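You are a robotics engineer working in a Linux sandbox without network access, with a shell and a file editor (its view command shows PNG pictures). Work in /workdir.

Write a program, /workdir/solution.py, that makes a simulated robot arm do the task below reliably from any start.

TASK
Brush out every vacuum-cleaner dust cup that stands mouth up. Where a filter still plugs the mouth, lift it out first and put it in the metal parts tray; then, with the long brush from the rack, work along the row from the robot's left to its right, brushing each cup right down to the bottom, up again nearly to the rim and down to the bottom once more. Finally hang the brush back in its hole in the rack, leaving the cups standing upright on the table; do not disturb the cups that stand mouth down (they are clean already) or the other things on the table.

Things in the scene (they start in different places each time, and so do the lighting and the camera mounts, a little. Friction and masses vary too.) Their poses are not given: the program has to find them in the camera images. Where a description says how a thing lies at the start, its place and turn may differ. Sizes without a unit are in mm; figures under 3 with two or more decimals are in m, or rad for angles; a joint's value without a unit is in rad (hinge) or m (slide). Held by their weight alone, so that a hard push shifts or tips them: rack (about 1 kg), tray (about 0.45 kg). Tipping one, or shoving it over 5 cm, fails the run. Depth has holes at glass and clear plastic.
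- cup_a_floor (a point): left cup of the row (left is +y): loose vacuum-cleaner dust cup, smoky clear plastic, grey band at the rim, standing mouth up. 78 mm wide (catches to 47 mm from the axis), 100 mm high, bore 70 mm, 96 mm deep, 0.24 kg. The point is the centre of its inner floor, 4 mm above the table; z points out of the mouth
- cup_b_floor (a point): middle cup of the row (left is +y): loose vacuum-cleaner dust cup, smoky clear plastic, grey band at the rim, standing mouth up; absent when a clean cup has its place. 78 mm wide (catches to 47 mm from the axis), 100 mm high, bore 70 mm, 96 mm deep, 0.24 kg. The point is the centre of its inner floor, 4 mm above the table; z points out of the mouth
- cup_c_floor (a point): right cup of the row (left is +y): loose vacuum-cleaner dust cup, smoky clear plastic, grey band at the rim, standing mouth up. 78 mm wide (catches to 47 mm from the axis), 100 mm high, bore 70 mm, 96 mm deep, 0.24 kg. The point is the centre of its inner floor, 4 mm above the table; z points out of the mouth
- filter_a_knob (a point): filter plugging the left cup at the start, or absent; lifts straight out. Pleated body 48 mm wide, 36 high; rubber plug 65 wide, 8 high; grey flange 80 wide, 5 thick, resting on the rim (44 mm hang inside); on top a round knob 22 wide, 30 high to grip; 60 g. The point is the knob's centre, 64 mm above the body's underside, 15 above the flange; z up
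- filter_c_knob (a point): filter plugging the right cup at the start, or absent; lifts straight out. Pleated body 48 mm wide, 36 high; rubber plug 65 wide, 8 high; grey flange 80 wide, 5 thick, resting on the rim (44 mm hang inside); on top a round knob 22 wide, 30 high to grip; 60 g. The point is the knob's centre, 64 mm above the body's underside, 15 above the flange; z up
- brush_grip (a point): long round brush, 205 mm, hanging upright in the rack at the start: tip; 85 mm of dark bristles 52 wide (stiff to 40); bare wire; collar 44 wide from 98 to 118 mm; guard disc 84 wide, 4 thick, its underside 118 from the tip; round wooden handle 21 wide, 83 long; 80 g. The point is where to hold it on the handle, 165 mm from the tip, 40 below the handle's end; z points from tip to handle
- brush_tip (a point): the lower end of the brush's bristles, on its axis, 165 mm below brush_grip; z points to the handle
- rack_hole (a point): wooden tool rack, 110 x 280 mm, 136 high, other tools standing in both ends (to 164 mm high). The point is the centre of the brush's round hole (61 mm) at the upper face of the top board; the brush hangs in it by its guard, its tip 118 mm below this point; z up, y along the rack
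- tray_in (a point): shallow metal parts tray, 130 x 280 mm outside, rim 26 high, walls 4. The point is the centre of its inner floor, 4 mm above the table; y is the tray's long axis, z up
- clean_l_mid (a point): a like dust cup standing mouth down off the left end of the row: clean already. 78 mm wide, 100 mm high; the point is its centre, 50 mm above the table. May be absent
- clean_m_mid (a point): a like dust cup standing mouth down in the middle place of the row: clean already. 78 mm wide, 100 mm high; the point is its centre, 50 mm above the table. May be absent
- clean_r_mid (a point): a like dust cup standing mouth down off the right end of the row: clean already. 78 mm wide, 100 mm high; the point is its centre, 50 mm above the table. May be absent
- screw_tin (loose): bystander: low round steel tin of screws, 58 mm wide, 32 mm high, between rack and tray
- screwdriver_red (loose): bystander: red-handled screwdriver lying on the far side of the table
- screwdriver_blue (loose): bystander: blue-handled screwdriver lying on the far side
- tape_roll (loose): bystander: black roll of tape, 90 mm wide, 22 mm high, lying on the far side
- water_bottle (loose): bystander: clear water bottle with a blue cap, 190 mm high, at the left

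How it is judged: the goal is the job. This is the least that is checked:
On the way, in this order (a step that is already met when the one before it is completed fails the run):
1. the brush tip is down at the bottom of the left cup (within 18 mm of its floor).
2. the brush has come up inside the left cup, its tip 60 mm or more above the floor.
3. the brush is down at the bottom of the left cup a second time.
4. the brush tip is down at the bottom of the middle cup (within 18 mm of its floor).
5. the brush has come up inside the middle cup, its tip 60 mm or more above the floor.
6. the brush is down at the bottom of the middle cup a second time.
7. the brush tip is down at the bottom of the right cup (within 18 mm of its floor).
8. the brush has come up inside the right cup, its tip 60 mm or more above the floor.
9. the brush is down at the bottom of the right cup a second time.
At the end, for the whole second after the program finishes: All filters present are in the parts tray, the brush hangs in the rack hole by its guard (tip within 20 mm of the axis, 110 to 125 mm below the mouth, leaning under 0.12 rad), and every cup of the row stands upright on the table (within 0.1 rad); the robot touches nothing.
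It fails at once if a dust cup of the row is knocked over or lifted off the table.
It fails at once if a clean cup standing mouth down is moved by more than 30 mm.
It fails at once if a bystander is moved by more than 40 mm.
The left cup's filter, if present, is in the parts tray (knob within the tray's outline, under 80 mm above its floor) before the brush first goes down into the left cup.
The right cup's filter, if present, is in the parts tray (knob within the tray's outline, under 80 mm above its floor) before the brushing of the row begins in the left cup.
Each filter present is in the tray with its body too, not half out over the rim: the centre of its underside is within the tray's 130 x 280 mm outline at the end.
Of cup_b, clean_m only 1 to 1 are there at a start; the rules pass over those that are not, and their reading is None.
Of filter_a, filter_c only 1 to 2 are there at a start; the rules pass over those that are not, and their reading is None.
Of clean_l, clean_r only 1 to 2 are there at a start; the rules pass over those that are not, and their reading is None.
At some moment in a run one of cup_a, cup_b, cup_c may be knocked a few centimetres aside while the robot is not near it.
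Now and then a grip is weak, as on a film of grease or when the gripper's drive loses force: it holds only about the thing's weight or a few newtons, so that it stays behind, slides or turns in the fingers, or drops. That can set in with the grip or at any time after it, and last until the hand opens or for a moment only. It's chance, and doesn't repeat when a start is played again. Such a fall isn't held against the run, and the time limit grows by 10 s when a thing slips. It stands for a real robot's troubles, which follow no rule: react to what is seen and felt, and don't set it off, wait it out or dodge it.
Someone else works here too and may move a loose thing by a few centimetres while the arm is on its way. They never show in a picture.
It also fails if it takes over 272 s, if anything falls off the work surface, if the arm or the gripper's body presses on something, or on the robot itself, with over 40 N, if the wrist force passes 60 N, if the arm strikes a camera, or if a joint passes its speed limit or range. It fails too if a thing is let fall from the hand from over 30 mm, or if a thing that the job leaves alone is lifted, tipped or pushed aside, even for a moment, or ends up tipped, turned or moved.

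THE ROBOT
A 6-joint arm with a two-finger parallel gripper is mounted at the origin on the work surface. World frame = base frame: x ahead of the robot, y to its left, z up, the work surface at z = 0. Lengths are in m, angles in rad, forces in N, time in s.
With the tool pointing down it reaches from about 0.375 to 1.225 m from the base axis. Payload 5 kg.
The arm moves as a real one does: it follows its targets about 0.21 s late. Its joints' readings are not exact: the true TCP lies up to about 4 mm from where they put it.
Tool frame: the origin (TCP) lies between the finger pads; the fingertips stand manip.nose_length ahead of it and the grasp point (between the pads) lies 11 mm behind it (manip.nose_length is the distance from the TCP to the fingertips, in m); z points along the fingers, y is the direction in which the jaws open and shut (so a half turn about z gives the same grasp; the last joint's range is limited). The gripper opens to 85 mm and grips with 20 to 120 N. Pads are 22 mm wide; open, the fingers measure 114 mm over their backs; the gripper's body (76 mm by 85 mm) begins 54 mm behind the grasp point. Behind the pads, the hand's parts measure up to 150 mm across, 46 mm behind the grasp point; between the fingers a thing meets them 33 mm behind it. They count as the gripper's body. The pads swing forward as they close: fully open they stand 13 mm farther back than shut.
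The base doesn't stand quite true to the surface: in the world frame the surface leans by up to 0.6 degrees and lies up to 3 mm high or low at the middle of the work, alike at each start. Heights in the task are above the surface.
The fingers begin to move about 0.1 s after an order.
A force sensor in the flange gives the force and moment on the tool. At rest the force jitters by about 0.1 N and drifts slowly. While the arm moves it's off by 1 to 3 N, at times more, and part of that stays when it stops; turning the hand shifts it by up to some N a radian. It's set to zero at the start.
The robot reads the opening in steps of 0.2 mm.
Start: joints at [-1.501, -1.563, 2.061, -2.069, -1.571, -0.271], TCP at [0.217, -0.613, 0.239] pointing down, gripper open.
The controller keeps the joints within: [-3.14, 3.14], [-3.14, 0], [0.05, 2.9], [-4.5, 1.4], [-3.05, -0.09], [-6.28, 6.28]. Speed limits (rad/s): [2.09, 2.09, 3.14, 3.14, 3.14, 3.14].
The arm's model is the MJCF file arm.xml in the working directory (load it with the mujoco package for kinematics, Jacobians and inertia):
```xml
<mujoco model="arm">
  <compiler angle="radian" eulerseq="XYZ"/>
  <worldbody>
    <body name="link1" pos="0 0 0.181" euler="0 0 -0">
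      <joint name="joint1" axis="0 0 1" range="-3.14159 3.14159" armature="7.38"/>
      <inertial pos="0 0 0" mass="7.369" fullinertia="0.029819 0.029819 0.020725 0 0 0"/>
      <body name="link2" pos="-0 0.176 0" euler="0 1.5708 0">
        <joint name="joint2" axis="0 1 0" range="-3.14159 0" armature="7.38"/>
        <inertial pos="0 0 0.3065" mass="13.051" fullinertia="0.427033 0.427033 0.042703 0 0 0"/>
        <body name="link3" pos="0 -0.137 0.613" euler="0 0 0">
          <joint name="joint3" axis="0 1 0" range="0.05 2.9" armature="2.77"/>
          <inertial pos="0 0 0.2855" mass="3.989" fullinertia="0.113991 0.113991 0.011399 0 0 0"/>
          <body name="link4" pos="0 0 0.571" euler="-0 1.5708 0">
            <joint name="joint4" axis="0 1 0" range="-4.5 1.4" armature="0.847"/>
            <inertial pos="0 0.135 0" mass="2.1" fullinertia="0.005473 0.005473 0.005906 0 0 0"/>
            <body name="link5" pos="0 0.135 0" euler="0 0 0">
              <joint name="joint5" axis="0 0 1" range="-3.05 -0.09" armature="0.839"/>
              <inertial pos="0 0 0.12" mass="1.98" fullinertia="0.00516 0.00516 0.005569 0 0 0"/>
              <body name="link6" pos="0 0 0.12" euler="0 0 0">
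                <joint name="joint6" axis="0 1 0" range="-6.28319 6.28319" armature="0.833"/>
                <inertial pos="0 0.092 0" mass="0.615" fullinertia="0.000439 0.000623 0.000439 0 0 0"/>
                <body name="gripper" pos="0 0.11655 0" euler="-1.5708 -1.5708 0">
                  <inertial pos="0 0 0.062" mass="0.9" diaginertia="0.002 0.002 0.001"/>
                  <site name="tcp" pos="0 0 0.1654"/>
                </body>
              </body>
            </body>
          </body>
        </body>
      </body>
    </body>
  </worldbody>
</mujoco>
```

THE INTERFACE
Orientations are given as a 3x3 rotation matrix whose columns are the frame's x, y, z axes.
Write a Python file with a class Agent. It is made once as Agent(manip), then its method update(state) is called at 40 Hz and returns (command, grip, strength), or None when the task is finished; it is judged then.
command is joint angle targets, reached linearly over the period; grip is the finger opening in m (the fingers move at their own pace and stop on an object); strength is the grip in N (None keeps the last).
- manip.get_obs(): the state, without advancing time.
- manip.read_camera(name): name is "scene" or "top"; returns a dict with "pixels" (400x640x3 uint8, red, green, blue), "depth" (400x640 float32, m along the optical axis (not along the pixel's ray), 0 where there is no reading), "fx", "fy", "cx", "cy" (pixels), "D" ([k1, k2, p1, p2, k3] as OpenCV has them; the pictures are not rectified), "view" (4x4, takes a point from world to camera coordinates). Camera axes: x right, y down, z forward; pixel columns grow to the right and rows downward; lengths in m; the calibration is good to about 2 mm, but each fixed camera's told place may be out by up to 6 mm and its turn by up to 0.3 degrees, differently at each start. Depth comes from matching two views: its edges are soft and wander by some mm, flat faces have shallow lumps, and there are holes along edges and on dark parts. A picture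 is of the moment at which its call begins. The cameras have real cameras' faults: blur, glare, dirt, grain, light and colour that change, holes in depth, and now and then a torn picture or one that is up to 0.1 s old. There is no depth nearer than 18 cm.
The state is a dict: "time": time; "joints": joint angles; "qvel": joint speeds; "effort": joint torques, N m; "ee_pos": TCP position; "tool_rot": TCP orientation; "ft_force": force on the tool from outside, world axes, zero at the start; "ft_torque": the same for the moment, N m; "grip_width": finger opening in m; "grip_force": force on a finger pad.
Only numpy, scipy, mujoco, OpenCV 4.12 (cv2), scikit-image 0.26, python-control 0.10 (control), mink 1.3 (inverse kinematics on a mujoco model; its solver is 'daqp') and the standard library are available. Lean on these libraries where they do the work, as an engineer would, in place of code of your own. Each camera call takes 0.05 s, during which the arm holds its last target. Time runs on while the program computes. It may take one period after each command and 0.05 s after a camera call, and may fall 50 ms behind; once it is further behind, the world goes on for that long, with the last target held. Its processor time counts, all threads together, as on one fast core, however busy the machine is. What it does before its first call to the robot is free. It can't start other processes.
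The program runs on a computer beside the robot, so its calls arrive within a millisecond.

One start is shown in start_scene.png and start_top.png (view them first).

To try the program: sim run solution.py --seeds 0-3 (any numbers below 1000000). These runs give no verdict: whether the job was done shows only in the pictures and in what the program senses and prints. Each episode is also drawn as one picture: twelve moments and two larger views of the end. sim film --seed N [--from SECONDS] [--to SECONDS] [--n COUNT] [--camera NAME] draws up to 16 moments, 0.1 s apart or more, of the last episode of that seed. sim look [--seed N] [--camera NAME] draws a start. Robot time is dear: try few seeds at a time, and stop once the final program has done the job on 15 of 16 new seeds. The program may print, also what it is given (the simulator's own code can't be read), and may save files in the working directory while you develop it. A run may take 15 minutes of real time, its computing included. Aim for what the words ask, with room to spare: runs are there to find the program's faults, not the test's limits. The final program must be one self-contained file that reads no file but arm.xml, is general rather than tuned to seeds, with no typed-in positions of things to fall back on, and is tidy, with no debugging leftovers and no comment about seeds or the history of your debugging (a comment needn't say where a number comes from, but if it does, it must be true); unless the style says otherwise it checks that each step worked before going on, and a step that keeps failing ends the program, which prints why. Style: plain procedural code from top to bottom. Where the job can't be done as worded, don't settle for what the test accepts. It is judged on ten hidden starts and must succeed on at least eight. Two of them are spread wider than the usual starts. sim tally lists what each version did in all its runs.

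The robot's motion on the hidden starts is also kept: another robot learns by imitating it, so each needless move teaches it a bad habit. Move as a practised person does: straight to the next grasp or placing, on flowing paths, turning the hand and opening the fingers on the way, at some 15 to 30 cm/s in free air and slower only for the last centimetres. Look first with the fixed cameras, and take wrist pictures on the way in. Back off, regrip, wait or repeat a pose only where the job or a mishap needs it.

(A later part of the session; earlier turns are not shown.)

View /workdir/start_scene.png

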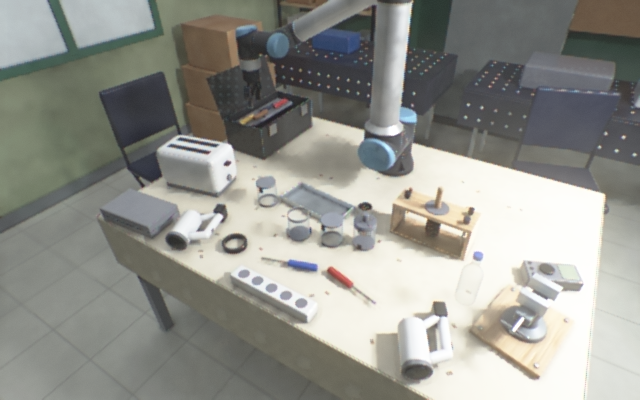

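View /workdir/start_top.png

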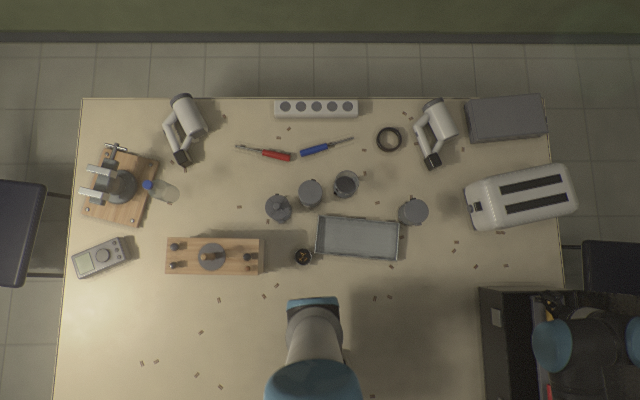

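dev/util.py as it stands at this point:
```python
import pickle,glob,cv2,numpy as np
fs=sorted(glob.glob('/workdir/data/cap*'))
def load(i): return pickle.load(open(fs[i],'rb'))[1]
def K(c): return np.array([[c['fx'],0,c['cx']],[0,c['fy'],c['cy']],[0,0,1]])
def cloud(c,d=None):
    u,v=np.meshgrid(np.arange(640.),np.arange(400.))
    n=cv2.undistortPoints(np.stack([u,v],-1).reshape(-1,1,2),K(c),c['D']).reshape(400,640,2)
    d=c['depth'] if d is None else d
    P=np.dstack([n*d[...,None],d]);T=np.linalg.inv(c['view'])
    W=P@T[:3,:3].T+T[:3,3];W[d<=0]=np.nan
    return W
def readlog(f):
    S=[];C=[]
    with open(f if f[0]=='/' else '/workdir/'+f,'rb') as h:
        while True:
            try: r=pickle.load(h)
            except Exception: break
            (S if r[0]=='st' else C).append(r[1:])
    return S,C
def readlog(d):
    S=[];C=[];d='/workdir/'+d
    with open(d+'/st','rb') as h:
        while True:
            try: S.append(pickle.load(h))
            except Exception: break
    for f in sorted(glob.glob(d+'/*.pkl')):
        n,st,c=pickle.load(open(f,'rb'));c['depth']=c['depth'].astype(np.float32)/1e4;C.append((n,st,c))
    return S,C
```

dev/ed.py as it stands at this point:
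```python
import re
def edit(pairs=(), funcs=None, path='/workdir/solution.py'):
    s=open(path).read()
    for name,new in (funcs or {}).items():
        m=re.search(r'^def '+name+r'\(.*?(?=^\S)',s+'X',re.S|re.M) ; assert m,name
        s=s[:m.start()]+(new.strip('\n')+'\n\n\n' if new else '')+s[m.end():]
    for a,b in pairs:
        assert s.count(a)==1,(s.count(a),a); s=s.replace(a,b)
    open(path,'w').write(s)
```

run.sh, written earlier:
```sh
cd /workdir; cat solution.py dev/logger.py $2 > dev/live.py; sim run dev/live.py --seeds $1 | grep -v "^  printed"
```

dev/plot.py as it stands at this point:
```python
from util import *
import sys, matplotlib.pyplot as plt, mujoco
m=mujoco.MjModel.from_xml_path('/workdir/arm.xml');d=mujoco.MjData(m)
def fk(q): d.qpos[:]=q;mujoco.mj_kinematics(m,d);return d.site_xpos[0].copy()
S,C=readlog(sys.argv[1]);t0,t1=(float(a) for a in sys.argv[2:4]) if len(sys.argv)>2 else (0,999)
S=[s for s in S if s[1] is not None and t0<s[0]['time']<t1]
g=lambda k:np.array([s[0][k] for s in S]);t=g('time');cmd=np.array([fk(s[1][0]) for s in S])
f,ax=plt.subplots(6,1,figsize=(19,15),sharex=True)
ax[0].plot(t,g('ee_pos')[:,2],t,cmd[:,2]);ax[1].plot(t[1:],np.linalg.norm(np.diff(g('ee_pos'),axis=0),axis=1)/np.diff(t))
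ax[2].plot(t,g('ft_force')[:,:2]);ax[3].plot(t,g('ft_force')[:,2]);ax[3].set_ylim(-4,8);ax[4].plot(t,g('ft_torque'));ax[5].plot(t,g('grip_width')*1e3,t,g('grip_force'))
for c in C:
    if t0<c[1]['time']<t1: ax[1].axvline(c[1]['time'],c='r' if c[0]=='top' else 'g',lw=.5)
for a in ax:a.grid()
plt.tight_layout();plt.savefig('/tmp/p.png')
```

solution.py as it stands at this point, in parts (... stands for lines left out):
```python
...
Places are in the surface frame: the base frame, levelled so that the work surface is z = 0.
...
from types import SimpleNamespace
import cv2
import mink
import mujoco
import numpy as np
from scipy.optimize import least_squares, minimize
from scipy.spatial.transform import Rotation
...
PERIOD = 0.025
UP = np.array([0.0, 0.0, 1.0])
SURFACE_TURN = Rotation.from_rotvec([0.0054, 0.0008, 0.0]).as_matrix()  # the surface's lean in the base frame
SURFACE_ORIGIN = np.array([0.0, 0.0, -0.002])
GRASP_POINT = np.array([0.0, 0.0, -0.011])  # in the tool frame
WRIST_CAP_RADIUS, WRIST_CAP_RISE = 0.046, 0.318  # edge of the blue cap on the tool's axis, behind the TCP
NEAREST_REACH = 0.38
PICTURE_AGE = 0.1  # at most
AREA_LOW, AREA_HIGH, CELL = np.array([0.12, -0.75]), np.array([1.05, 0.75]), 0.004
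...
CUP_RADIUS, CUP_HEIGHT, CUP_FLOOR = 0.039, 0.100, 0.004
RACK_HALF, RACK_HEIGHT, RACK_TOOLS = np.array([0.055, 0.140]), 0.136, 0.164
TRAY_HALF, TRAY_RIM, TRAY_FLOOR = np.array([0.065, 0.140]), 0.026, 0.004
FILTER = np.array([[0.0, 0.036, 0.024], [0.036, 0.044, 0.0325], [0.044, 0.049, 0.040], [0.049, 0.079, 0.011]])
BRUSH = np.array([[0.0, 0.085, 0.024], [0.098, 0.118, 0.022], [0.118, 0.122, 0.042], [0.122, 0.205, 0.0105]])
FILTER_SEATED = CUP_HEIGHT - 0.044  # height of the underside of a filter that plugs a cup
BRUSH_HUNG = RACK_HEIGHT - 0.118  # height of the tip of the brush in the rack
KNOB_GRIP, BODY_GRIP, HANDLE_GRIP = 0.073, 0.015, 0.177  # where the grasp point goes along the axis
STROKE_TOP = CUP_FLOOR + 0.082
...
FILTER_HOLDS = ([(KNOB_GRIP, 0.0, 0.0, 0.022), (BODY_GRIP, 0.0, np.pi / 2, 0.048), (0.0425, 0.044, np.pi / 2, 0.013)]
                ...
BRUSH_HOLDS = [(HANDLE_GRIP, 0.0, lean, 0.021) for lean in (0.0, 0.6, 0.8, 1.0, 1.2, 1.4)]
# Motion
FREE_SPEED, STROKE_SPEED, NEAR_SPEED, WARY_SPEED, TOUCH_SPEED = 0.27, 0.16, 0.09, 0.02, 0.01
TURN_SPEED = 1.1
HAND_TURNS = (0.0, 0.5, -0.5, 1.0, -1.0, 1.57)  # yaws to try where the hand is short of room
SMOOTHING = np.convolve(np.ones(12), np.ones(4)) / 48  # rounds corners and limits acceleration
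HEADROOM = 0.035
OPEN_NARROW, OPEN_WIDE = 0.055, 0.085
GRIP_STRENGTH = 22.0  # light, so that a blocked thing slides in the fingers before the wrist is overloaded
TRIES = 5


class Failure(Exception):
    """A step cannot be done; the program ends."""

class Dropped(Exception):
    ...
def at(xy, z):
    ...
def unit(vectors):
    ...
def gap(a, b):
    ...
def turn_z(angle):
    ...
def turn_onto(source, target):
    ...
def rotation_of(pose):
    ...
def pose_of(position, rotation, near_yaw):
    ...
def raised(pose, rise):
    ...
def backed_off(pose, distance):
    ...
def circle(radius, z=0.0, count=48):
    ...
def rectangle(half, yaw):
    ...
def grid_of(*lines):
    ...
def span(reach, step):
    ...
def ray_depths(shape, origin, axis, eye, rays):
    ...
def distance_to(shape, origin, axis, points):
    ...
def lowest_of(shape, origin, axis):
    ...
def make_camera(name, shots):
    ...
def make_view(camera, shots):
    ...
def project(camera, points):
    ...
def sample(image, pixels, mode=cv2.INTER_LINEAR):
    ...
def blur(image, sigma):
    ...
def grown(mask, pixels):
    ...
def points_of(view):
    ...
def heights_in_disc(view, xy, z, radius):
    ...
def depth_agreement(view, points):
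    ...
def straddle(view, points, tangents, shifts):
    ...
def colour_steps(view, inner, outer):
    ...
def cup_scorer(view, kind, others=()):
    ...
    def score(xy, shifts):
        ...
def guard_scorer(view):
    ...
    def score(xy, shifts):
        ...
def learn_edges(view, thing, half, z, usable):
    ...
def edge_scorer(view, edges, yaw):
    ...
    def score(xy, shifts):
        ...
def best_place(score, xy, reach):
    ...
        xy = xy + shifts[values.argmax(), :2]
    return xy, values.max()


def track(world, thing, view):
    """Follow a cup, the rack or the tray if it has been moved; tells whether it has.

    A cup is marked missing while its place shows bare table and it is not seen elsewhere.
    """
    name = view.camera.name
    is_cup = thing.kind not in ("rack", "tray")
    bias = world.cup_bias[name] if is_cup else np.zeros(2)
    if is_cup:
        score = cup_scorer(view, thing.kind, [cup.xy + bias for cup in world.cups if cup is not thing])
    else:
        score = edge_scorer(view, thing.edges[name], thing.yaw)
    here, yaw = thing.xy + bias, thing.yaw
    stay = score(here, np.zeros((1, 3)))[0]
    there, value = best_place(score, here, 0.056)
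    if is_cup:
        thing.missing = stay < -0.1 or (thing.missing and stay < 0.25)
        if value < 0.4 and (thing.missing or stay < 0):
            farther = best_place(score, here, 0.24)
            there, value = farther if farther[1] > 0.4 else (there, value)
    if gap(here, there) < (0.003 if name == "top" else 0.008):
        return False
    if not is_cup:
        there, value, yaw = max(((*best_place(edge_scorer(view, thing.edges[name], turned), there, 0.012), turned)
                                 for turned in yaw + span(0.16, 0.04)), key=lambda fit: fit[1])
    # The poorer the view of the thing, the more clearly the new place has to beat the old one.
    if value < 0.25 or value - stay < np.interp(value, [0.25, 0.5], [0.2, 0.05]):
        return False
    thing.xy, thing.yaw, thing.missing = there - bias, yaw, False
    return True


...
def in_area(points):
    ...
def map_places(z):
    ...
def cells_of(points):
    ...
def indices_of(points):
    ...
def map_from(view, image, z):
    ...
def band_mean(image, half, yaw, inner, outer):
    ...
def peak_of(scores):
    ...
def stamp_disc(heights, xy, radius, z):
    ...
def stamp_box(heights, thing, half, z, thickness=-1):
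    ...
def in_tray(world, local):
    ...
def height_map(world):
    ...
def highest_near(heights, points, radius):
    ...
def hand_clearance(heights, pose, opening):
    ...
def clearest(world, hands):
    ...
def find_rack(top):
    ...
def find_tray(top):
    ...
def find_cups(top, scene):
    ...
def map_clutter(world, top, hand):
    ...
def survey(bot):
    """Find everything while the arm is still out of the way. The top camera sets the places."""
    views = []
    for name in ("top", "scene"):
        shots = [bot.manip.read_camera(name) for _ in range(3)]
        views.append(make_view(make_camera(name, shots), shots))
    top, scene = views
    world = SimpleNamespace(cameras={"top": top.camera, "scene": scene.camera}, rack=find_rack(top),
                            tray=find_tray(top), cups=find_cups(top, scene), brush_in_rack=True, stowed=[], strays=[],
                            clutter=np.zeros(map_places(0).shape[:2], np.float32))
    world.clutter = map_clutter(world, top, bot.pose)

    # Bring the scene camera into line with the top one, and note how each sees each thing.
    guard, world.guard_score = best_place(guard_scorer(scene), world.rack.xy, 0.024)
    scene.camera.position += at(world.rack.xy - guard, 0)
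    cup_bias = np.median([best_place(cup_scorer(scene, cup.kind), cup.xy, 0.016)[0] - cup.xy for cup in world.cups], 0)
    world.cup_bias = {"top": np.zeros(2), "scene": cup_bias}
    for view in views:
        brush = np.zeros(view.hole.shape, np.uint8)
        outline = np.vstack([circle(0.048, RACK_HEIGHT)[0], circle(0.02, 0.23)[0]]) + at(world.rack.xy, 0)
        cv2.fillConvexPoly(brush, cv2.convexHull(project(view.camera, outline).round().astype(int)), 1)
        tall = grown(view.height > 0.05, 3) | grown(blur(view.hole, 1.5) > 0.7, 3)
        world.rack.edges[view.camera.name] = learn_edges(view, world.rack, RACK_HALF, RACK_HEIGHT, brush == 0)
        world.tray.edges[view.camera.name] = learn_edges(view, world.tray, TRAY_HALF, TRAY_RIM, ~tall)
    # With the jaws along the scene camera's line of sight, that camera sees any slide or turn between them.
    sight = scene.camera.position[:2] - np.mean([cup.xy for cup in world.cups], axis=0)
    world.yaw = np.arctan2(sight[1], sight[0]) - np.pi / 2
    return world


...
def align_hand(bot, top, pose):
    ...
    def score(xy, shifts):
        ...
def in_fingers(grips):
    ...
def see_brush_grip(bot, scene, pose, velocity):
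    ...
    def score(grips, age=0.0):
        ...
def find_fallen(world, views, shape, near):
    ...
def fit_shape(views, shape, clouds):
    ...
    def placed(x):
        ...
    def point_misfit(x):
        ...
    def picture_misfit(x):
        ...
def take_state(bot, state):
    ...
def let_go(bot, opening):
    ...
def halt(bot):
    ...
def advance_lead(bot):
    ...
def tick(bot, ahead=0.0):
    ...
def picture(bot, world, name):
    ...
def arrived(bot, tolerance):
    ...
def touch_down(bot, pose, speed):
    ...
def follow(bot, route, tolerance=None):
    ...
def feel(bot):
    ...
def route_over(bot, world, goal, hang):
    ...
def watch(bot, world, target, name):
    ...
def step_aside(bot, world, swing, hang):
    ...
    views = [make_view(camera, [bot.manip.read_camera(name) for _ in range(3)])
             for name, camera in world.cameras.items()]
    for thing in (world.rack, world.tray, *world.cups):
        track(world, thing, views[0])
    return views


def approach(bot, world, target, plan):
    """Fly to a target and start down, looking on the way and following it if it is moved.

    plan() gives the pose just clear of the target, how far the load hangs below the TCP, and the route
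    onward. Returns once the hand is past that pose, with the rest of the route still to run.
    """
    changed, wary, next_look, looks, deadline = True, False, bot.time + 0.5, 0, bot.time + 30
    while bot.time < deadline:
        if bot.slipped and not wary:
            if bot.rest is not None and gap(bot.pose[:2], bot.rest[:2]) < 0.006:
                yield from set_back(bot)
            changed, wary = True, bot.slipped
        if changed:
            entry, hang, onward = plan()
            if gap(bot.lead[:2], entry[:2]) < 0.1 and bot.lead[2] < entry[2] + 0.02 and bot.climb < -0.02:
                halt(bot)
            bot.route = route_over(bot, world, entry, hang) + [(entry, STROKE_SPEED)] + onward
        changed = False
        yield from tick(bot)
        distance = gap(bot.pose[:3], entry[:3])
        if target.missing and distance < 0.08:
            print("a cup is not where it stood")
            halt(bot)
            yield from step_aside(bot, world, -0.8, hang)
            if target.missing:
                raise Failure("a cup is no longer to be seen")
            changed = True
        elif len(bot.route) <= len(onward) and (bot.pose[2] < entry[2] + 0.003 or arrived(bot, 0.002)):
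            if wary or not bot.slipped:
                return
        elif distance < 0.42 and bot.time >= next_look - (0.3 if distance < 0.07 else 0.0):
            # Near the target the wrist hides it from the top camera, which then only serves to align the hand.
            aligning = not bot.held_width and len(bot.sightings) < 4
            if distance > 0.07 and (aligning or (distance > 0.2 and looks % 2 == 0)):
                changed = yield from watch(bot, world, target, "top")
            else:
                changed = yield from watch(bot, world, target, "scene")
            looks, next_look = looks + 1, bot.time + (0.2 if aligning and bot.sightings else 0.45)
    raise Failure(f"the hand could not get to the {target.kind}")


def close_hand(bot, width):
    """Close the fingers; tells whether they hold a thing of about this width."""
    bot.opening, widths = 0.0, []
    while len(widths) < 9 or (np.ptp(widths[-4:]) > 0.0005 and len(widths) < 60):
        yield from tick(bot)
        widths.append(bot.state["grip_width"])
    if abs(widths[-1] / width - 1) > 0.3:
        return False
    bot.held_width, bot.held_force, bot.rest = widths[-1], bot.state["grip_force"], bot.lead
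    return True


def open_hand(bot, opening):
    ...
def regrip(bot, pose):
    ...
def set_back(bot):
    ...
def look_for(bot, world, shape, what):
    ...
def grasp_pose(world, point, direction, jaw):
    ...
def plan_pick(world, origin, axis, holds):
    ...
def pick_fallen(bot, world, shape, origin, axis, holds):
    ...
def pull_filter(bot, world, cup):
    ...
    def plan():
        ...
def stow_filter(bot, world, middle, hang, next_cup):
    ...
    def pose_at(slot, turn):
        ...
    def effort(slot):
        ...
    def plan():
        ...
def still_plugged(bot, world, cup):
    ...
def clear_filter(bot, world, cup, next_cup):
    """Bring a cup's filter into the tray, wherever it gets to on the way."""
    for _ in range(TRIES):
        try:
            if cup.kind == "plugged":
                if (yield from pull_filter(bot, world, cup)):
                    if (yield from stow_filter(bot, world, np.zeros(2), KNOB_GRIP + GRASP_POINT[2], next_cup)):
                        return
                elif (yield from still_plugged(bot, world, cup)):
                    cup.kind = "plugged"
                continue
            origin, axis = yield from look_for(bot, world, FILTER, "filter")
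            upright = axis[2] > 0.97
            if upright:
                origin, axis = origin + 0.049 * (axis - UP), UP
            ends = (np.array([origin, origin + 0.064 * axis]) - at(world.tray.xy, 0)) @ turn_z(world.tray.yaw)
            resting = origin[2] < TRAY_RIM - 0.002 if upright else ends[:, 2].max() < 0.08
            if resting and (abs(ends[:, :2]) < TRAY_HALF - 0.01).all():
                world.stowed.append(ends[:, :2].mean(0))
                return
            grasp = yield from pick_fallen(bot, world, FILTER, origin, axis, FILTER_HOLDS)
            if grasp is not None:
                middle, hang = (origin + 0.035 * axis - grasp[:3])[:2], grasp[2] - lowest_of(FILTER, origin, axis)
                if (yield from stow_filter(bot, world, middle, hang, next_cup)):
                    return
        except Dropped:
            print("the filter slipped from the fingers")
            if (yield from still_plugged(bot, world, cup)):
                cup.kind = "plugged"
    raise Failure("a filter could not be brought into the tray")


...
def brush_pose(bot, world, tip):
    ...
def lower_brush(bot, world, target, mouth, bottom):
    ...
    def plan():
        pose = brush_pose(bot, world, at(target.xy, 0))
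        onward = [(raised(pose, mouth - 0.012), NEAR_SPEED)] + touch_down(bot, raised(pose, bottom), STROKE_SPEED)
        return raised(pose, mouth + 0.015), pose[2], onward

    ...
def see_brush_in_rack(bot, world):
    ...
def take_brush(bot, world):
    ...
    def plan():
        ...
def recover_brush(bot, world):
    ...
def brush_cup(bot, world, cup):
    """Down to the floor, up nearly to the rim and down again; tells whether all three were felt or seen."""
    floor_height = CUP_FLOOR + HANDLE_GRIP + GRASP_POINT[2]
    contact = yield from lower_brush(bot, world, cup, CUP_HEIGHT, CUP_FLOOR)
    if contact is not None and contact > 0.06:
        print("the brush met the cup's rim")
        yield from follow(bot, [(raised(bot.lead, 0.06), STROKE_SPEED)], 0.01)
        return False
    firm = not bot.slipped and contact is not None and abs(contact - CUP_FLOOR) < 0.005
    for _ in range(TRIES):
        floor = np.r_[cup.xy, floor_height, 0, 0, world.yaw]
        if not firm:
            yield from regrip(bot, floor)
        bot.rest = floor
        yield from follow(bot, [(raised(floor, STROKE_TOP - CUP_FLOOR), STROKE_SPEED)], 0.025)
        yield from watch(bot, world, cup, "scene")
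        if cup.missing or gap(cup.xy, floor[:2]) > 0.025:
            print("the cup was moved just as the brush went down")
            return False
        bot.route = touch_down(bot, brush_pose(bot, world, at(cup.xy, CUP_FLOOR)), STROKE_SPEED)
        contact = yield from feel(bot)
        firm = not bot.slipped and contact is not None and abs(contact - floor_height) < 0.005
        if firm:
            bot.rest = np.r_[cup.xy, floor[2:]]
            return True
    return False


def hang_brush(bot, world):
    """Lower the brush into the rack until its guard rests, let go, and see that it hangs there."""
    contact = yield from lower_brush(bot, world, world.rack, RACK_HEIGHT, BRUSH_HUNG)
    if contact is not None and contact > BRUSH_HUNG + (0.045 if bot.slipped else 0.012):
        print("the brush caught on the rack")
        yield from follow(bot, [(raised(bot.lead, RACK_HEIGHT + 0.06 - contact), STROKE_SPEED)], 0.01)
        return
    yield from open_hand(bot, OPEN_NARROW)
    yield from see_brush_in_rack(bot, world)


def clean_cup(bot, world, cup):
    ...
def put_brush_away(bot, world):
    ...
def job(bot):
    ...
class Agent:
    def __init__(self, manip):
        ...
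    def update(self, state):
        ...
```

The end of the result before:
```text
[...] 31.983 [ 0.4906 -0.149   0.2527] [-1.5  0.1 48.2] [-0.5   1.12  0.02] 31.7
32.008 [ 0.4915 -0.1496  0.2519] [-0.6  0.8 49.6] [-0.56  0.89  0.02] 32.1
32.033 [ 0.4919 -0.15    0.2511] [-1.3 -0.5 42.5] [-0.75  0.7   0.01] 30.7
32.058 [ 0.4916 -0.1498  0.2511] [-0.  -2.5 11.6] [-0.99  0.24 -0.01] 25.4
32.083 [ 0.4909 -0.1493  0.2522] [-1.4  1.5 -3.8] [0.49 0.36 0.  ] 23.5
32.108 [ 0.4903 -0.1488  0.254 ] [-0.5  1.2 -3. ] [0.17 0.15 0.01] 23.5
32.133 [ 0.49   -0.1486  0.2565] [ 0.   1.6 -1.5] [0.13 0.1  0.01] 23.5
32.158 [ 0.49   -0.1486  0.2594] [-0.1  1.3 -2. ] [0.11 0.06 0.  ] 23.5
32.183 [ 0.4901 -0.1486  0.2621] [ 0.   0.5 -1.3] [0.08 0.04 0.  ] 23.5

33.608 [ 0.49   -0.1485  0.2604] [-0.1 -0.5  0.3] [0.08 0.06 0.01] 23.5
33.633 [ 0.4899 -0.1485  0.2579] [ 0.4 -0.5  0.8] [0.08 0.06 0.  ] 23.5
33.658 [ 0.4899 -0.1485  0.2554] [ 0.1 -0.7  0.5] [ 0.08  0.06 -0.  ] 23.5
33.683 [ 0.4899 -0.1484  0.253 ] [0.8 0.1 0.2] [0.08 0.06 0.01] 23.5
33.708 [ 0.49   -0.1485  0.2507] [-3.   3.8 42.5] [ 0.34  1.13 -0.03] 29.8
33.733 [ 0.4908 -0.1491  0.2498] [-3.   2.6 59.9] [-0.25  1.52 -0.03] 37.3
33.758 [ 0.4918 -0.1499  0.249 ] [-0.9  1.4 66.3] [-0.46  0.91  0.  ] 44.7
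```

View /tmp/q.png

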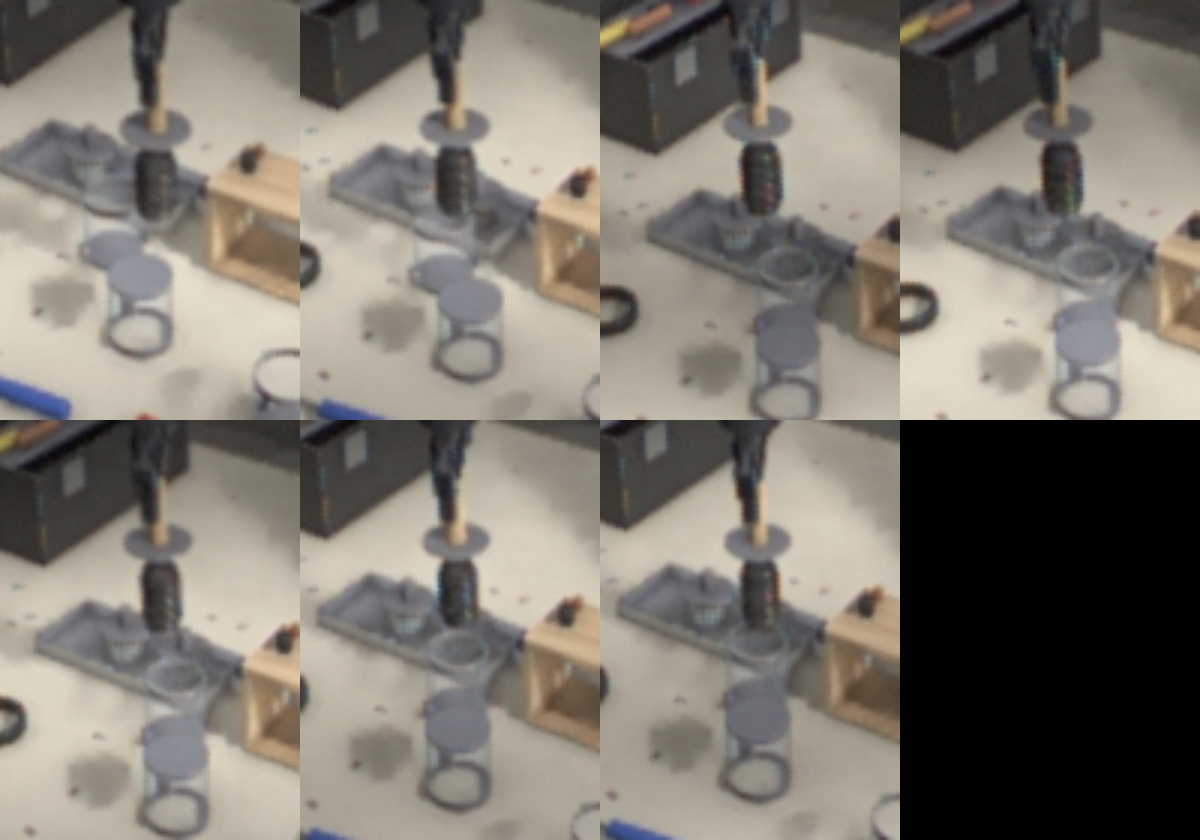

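```bash
cd /workdir/dev && cat > t11.py <<'E'
import sys; sys.path.insert(0,'/workdir')
import numpy as np, os, cv2
from types import SimpleNamespace as NS
os.chdir('/workdir')
from util import readlog
import solution as s
np.set_printoptions(precision=3,suppress=True,linewidth=200)
S,C=readlog('logs/'+sys.argv[1])
it=iter(C[:6])
bot=NS(manip=NS(read_camera=lambda n: next(it)[2]),pose=np.r_[S[0][0]['ee_pos'],0,0,0])
w=s.survey(bot)
for c in w.cups: print(c.kind,c.xy)
cup=w.cups[-1]; ims=[]
for n,st,c in C[6:]:
    if n=='scene' and 26.5<st['time']<float(sys.argv[2]):
        v=s.make_view(w.cameras[n],[c]); b=w.cup_bias[n]
        sc=s.cup_scorer(v,'open',[k.xy+b for k in w.cups if k is not cup])
        g=s.grid_of(s.span(.06,.002),s.span(.06,.002),[0.]); m=sc(cup.xy+b,g).reshape(61,61)
        xy,val=s.best_place(sc,cup.xy+b,0.056); print('%.2f'%st['time'],xy-b,round(val,2),round(m[30,30],2))
        ims.append(cv2.resize(cv2.applyColorMap(np.clip(m*500,0,255).astype(np.uint8),cv2.COLORMAP_JET),None,fx=4,fy=4,interpolation=0))
cv2.imwrite('/tmp/p.png',np.hstack(ims[:7]))
E
python t11.py 16768_318 34
```

View /tmp/p.png

```text
clean [0.599 0.381]
plugged [0.676 0.186]
clean [ 0.631 -0.041]
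plugged [ 0.518 -0.163]
26.78 [ 0.52  -0.158] 0.32 0.3
27.06 [ 0.518 -0.162] 0.34 0.34
28.46 [ 0.484 -0.143] 0.29 -0.18
28.73 [ 0.484 -0.144] 0.32 -0.18
29.01 [ 0.485 -0.142] 0.26 -0.18
29.28 [ 0.483 -0.144] 0.33 -0.22
29.41 [ 0.484 -0.143] 0.33 -0.21
29.58 [ 0.483 -0.142] 0.34 -0.19
31.21 [ 0.485 -0.141] 0.32 -0.2
31.33 [ 0.486 -0.142] 0.29 -0.18
31.51 [ 0.485 -0.142] 0.29 -0.2
32.96 [ 0.485 -0.141] 0.29 -0.18
33.08 [ 0.516 -0.12 ] 0.27 -0.19
33.28 [ 0.486 -0.141] 0.29 -0.19
```

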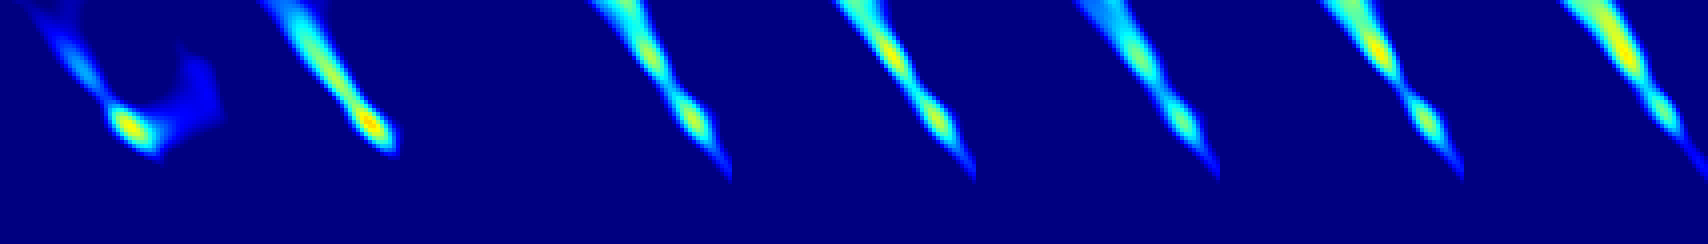

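```bash
cd /workdir/dev && cp ../solution.py v_211.py && cat > /tmp/e.py <<'E'
import sys; sys.path.insert(0,'/workdir/dev')
from ed import edit
edit(pairs=[
('GRIP_STRENGTH = 22.0','GRIP_STRENGTH = 20.0'),
('''    A cup is marked missing while its place shows bare table and it is not seen elsewhere.
    """
    name = view.camera.name
''','''    A cup is marked missing once it has left its place, until it is clearly seen again.
    """
    name = view.camera.name
    clear = 0.25 if name == "top" else 0.4  # the scene camera misjudges how far off a half-hidden cup is
'''),
('(thing.missing and stay < 0.25)','(thing.missing and stay < clear)'),
('there - bias, yaw, False','there - bias, yaw, is_cup and value < clear'),
('''def approach(bot, world, target, plan):''','''def find_again(bot, world, target, hang):
    """Uncover the target to the top camera, which tells its place best."""
    for swing in (-0.55, -0.4):
        yield from step_aside(bot, world, swing, hang)
        if not target.missing:
            return
    raise Failure("a cup is no longer to be seen")


def approach(bot, world, target, plan):'''),
('''            yield from step_aside(bot, world, -0.8, hang)
            if target.missing:
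                raise Failure("a cup is no longer to be seen")
''','''            yield from find_again(bot, world, target, hang)
'''),
('''        onward = [(raised(pose, mouth - 0.012), NEAR_SPEED)] + touch_down(bot, raised(pose, bottom), STROKE_SPEED)
        return raised(pose, mouth + 0.015), pose[2], onward
''','''        onward = [(raised(pose, mouth - 0.012), 0.03 if bot.slipped else NEAR_SPEED)]
        return raised(pose, mouth + 0.015), pose[2], onward + touch_down(bot, raised(pose, bottom), STROKE_SPEED)
'''),
('''        print("the brush met the cup's rim")
        yield from follow(bot, [(raised(bot.lead, 0.06), STROKE_SPEED)], 0.01)
''','''        print("the brush met the cup's rim")
        bot.slipped = True
        yield from find_again(bot, world, cup, floor_height)
'''),
('''        yield from follow(bot, [(raised(bot.lead, RACK_HEIGHT + 0.06 - contact), STROKE_SPEED)], 0.01)
''','''        bot.slipped = True
        yield from find_again(bot, world, world.rack, HANDLE_GRIP)
'''),
])
E
python /tmp/e.py; cat t8.py | head -60
```

```text
import sys;sys.path.insert(0,'/workdir')
from util import load,fs
from solution import *
import solution,time
np.set_printoptions(precision=3,suppress=True,linewidth=220)
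class M:
    def __init__(s,fr): s.fr={k:list(v) for k,v in fr.items()}
    def read_camera(s,n): return s.fr[n].pop(0)
for i in range(len(fs)):
    m=M(load(i));t=time.process_time()
    w=survey(SimpleNamespace(manip=m,pose=np.r_[.217,-.613,.24,0,0,0]));t=time.process_time()-t
    T=[w.rack,w.tray]+w.cups
    print(i,'%.2f'%t,w.rack.xy,'%.2f'%w.rack.yaw,w.tray.xy,'%.2f'%w.tray.yaw,''.join(c.kind[0] for c in w.cups),(w.cup_bias['scene']*1e3).round(),end=' ');t=time.process_time()
    V=[make_view(w.cameras[n],[m.read_camera(n)]) for n in ('top','scene')]
    bad=[];rng=np.random.default_rng(i)
    for v in V:
        for k,x in enumerate(T):
            true,yaw=x.xy.copy(),x.yaw
            if track(w,x,v): bad.append(('false',v.camera.name,k))
            for r in (.012,.02,.03,.045):
                a=rng.uniform(0,7);x.xy=true+r*np.array([np.cos(a),np.sin(a)]);x.yaw=yaw;track(w,x,v)
                e=gap(x.xy,true)
                if e>.005 and getattr(x,'kind','')!='clean': bad.append((v.camera.name[0],k,r,round(e*1e3)))
            x.xy,x.yaw=true,yaw
    print(bad,round((time.process_time()-t)/10/len(T)*1e3),'ms')
    if i==5: cv2.imwrite('/tmp/h.png',cv2.resize(cv2.applyColorMap((height_map(w)[::-1,::-1]*1000).astype(np.uint8),cv2.COLORMAP_TURBO),None,fx=3,fy=3))
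```

```bash
cd /workdir/dev && sed -e "s/if e>.005 and getattr(x,'kind','')!='clean': bad.append((v.camera.name\[0\],k,r,round(e\*1e3)))/if (e>.007 or x.missing) and x.kind!='clean': bad.append((v.camera.name[0],k,r,round(e*1e3),bool(x.missing)))\n                x.missing=False/" t8.py > t12.py && python t12.py | sed 's/.*\] \[\(([^]]*\|\)\] /\1 /' | cut -c1-200 | grep "(" ; cd ..; bash dev/run.sh 211
```

```text
('s', 3, 0.012, 1, True), ('s', 3, 0.02, 2, True), ('s', 3, 0.03, 2, True), ('s', 3, 0.045, 2, True) 12 ms
('s', 5, 0.012, 1, True), ('s', 5, 0.02, 1, True), ('s', 5, 0.03, 1, True), ('s', 5, 0.045, 1, True) 11 ms
('s', 3, 0.012, 3, True), ('s', 3, 0.02, 4, True), ('s', 3, 0.03, 4, True), ('s', 3, 0.045, 4, True) 12 ms
('s', 3, 0.012, 12, False), ('s', 3, 0.02, 6, True), ('s', 3, 0.03, 7, True), ('s', 3, 0.045, 7, True), ('s', 5, 0.012, 12, False) 13 ms
('s', 3, 0.012, 3, True), ('s', 3, 0.02, 3, True), ('s', 3, 0.03, 3, True), ('s', 3, 0.045, 3, True), ('s', 5, 0.012, 9, True), ('s', 5, 0.02, 8, True), ('s', 5, 0.03, 8, True), ('s', 5, 0.045, 8, Tru
('s', 2, 0.012, 12, False) 10 ms
('s', 3, 0.012, 4, True), ('s', 3, 0.02, 3, True), ('s', 3, 0.03, 3, True), ('s', 3, 0.045, 4, True) 14 ms
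('s', 3, 0.012, 1, True), ('s', 3, 0.02, 2, True), ('s', 3, 0.03, 2, True), ('s', 3, 0.045, 2, True) 11 ms
('s', 2, 0.012, 1, True), ('s', 2, 0.02, 1, True), ('s', 2, 0.03, 1, True), ('s', 2, 0.045, 1, True) 11 ms
('s', 3, 0.012, 6, True), ('s', 3, 0.02, 7, True), ('s', 3, 0.03, 6, True), ('s', 3, 0.045, 6, True) 12 ms
seed 211: ran (41.95 s, 0.8 s of it while the program computed)
  peaks (forces smoothed over 0.04 s; joint_speed as a share of its limit): {'wrist_N': 31.54, 'joint_speed': 0.31}; upsets: ['tray was moved 22 mm at 2.7 s', 'cup_c knocked at 27.2 s']
    0.0 LOG logs/17018_393
    5.1 the grip was slipping and is renewed
    5.6   moved tray scene [ 0.372 -0.278] [21. 10.]
    28.3   moved open scene [ 0.518 -0.163] [-4. 39.]
    28.4 a cup is not where it stood
    30.8   moved open top [ 0.514 -0.124] [-8. -6.]
    34.5   moved open scene [ 0.506 -0.13 ] [-20. -13.]
    40.6 done: 2 filter(s) in the tray, 2 cups brushed, the brush hangs in the rack
    40.6 contacts 5.1:None 7.8:66.1 16.6:69.2 24.0:169.8 26.1:169.8 33.7:170.0 35.8:169.9 39.4:183.8 offset [-3.5 -0.5  0. ] [0.687 0.534 0.   ] 6
seed 211 drawn, picture: /workdir/pics/film_88_211.png
1 run
```

```bash
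cd /workdir/dev && sed -e "s/^cup=w.cups\[-1\]/cup=w.cups[-1]; cup.xy=np.array([.506,-.13])/" -e "s/26.5</28</" -e 's/ims\[:7\]/ims[-10:-3]/' t11.py > t13.py; python t13.py 17018_393 37; python plot.py logs/17018_393 3 18
```

View /tmp/p.png

```text
clean [0.599 0.381]
plugged [0.676 0.186]
clean [ 0.631 -0.041]
plugged [ 0.518 -0.163]
28.27 [ 0.513 -0.124] 0.26 0.24
30.95 [ 0.451 -0.161] 0.31 0.2
31.00 [ 0.485 -0.144] 0.28 0.15
31.05 [ 0.485 -0.144] 0.29 0.15
31.70 [ 0.484 -0.144] 0.3 0.16
32.27 [ 0.516 -0.122] 0.28 0.19
32.58 [ 0.47  -0.155] 0.3 0.14
34.48 [ 0.485 -0.143] 0.45 0.31
36.85 [ 0.468 -0.153] 0.38 0.22
```

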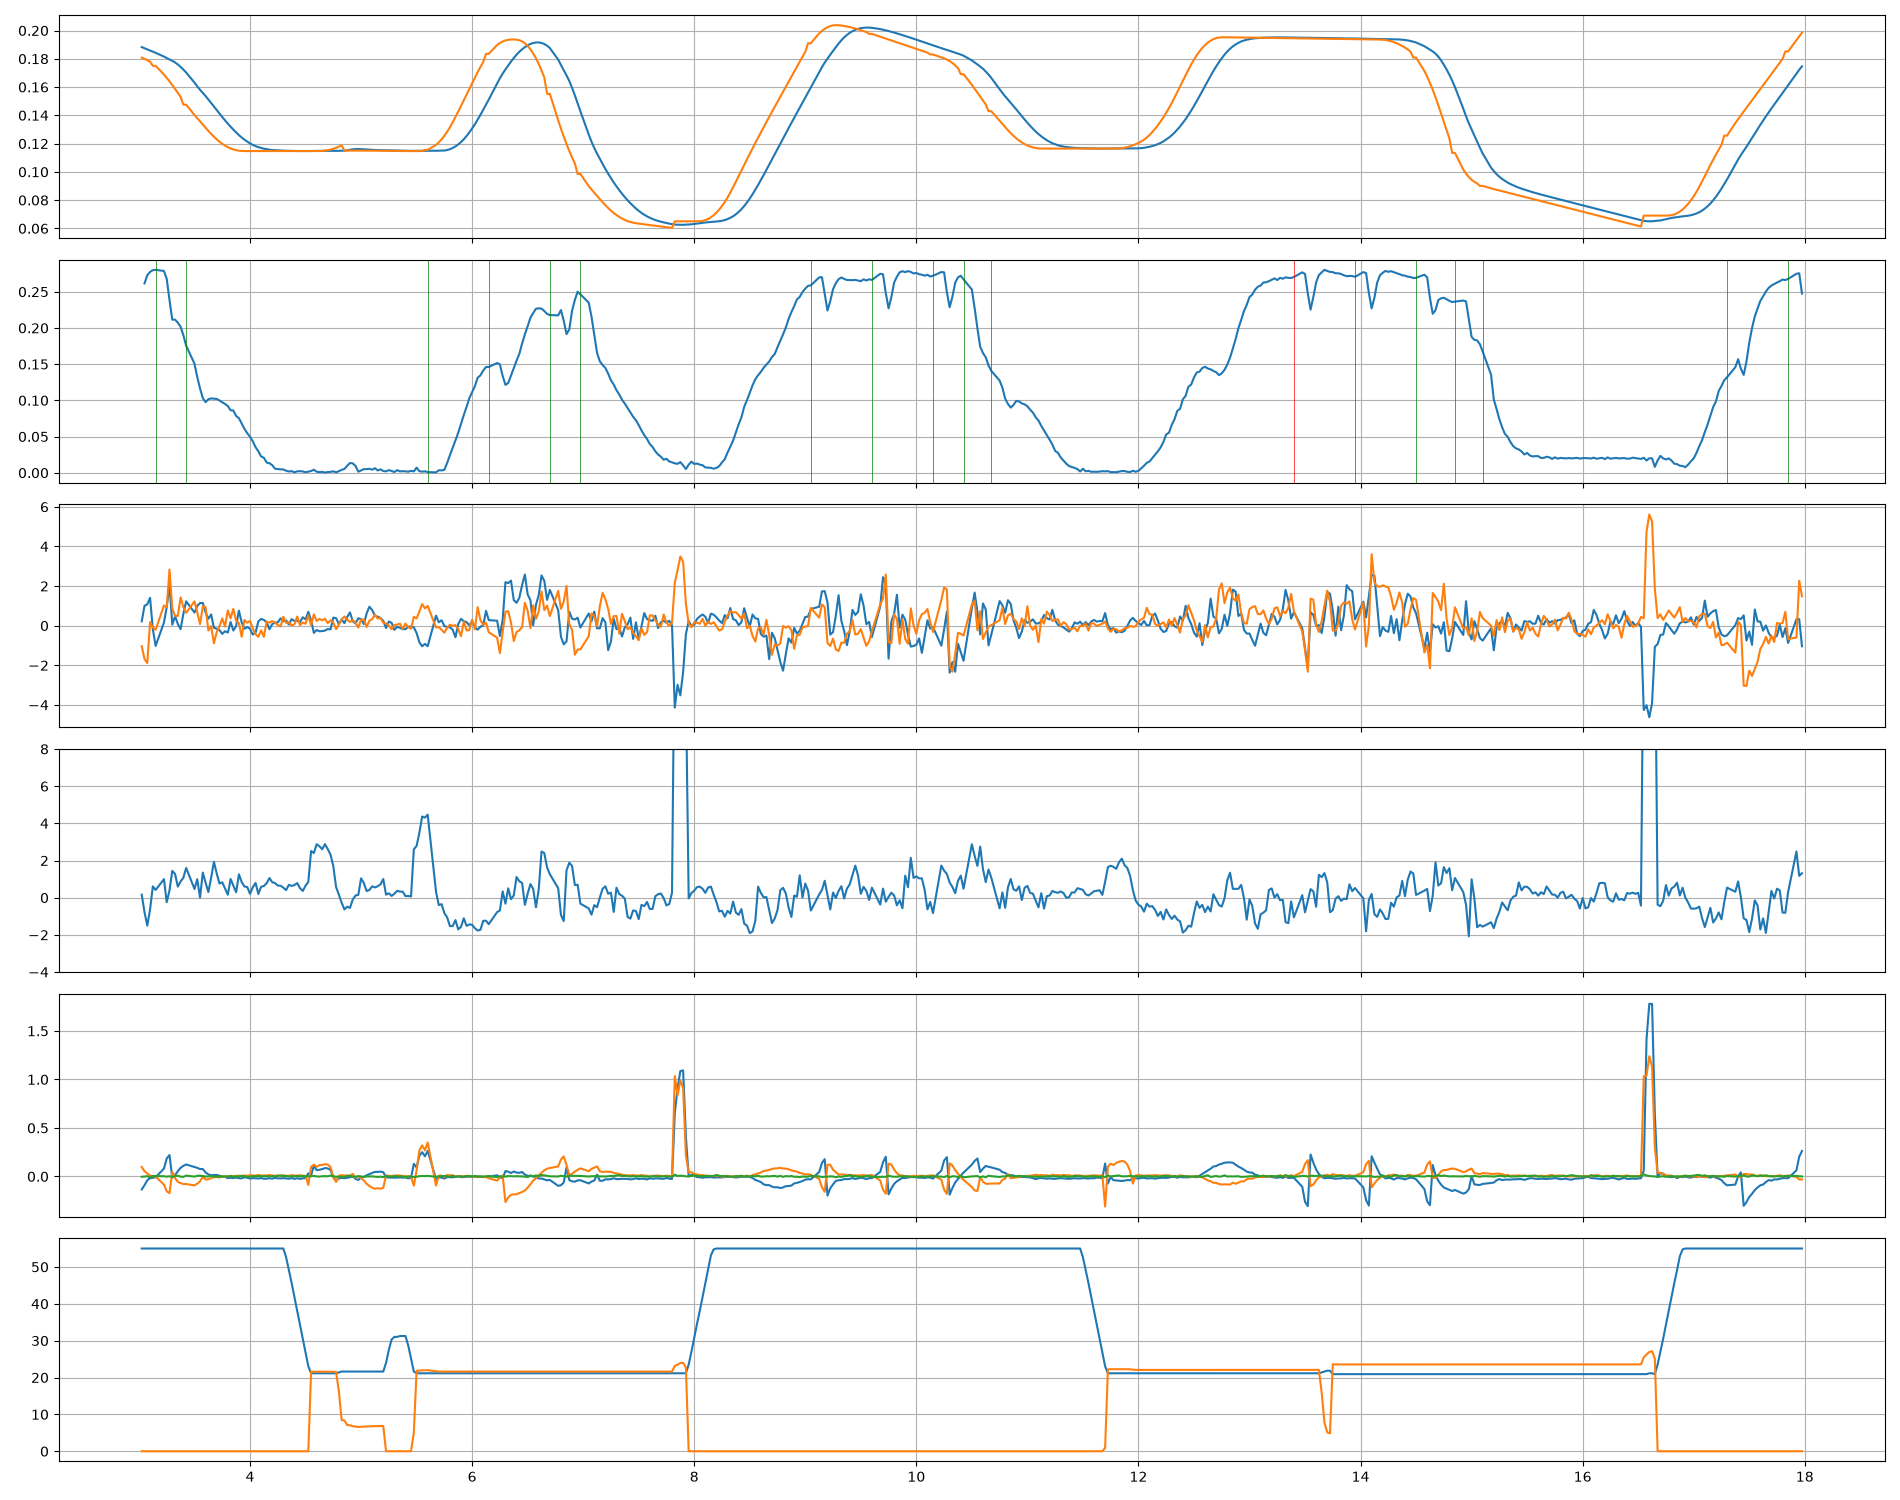

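```bash
cd /workdir/dev && cat > /tmp/e.py <<'E'
import sys; sys.path.insert(0,'/workdir/dev')
from ed import edit
edit(pairs=[
('''    stay = score(here, np.zeros((1, 3)))[0]
''','''    stay = score(here, np.zeros((1, 3)))[0]
    if name == "scene" and thing is world.found_again and stay > 0:
        return False
'''),
('''clutter=np.zeros(map_places(0).shape[:2], np.float32))''','''found_again=None, clutter=np.zeros(map_places(0).shape[:2], np.float32))'''),
('''which tells its place best."""
''','''whose word then stands unless the place is seen to be bare."""
'''),
('''        if not target.missing:
            return
''','''        if not target.missing:
            world.found_again = target
            return
'''),
('''    for _ in range(TRIES):
        floor = np.r_[cup.xy, floor_height, 0, 0, world.yaw]
        if not firm:''','''    floor = np.r_[cup.xy, floor_height, 0, 0, world.yaw]
    for _ in range(TRIES):
        if not firm:'''),
('''        if cup.missing or gap(cup.xy, floor[:2]) > 0.025:
            print("the cup was moved just as the brush went down")
            return False
''','''        if cup.missing or gap(cup.xy, floor[:2]) > CUP_RADIUS:
            print("the cup is not seen around the brush")
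            yield from find_again(bot, world, cup, floor_height)
            return False
        cup.xy = floor[:2]
'''),
('''            bot.rest = np.r_[cup.xy, floor[2:]]
            return True''','''            return True'''),
])
E
python /tmp/e.py; cd ..; awk 'length>120{print FILENAME": "FNR}' solution.py; sed -n '/^def brush_cup/,/^def clean_cup/p' solution.py
cat dev/inj.py | head -40
```

```text
def brush_cup(bot, world, cup):
    """Down to the floor, up nearly to the rim and down again; tells whether all three were felt or seen."""
    floor_height = CUP_FLOOR + HANDLE_GRIP + GRASP_POINT[2]
    contact = yield from lower_brush(bot, world, cup, CUP_HEIGHT, CUP_FLOOR)
    if contact is not None and contact > 0.06:
        print("the brush met the cup's rim")
        bot.slipped = True
        yield from find_again(bot, world, cup, floor_height)
        return False
    firm = not bot.slipped and contact is not None and abs(contact - CUP_FLOOR) < 0.005
    floor = np.r_[cup.xy, floor_height, 0, 0, world.yaw]
    for _ in range(TRIES):
        if not firm:
            yield from regrip(bot, floor)
        bot.rest = floor
        yield from follow(bot, [(raised(floor, STROKE_TOP - CUP_FLOOR), STROKE_SPEED)], 0.025)
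        yield from watch(bot, world, cup, "scene")
        if cup.missing or gap(cup.xy, floor[:2]) > CUP_RADIUS:
            print("the cup is not seen around the brush")
            yield from find_again(bot, world, cup, floor_height)
            return False
        cup.xy = floor[:2]
        bot.route = touch_down(bot, brush_pose(bot, world, at(cup.xy, CUP_FLOOR)), STROKE_SPEED)
        contact = yield from feel(bot)
        firm = not bot.slipped and contact is not None and abs(contact - floor_height) < 0.005
        if firm:
            return True
    return False


def hang_brush(bot, world):
    """Lower the brush into the rack until its guard rests, let go, and see that it hangs there."""
    contact = yield from lower_brush(bot, world, world.rack, RACK_HEIGHT, BRUSH_HUNG)
    if contact is not None and contact > BRUSH_HUNG + (0.045 if bot.slipped else 0.012):
        print("the brush caught on the rack")
        bot.slipped = True
        yield from find_again(bot, world, world.rack, HANDLE_GRIP)
        return
    yield from open_hand(bot, OPEN_NARROW)
    yield from see_brush_in_rack(bot, world)


def clean_cup(bot, world, cup):

_rng = np.random.default_rng()
_I = dict(t0=None, until=-1, done=set(), acc=0, delay={'f': _rng.uniform(1.0, 1.2), 'b': _rng.choice([1.7, 2.2, 2.5, 7.1])})
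def inject(bot, st, out):
    kind = None if not bot.held_width else 'b' if bot.grip is not None else 'f'
    if kind is None: _I['t0'] = None
    elif _I['t0'] is None: _I['t0'] = st['time']
    elif kind in KINDS and kind not in _I['done'] and st['time'] > _I['t0'] + _I['delay'][kind]:
        _I['done'].add(kind); _I['until'] = st['time'] + .25; print('INJECT', kind, bot.pose[:3])
    return (out[0], .028, out[2]) if st['time'] < _I['until'] else out
KINDS = 'fb'
```

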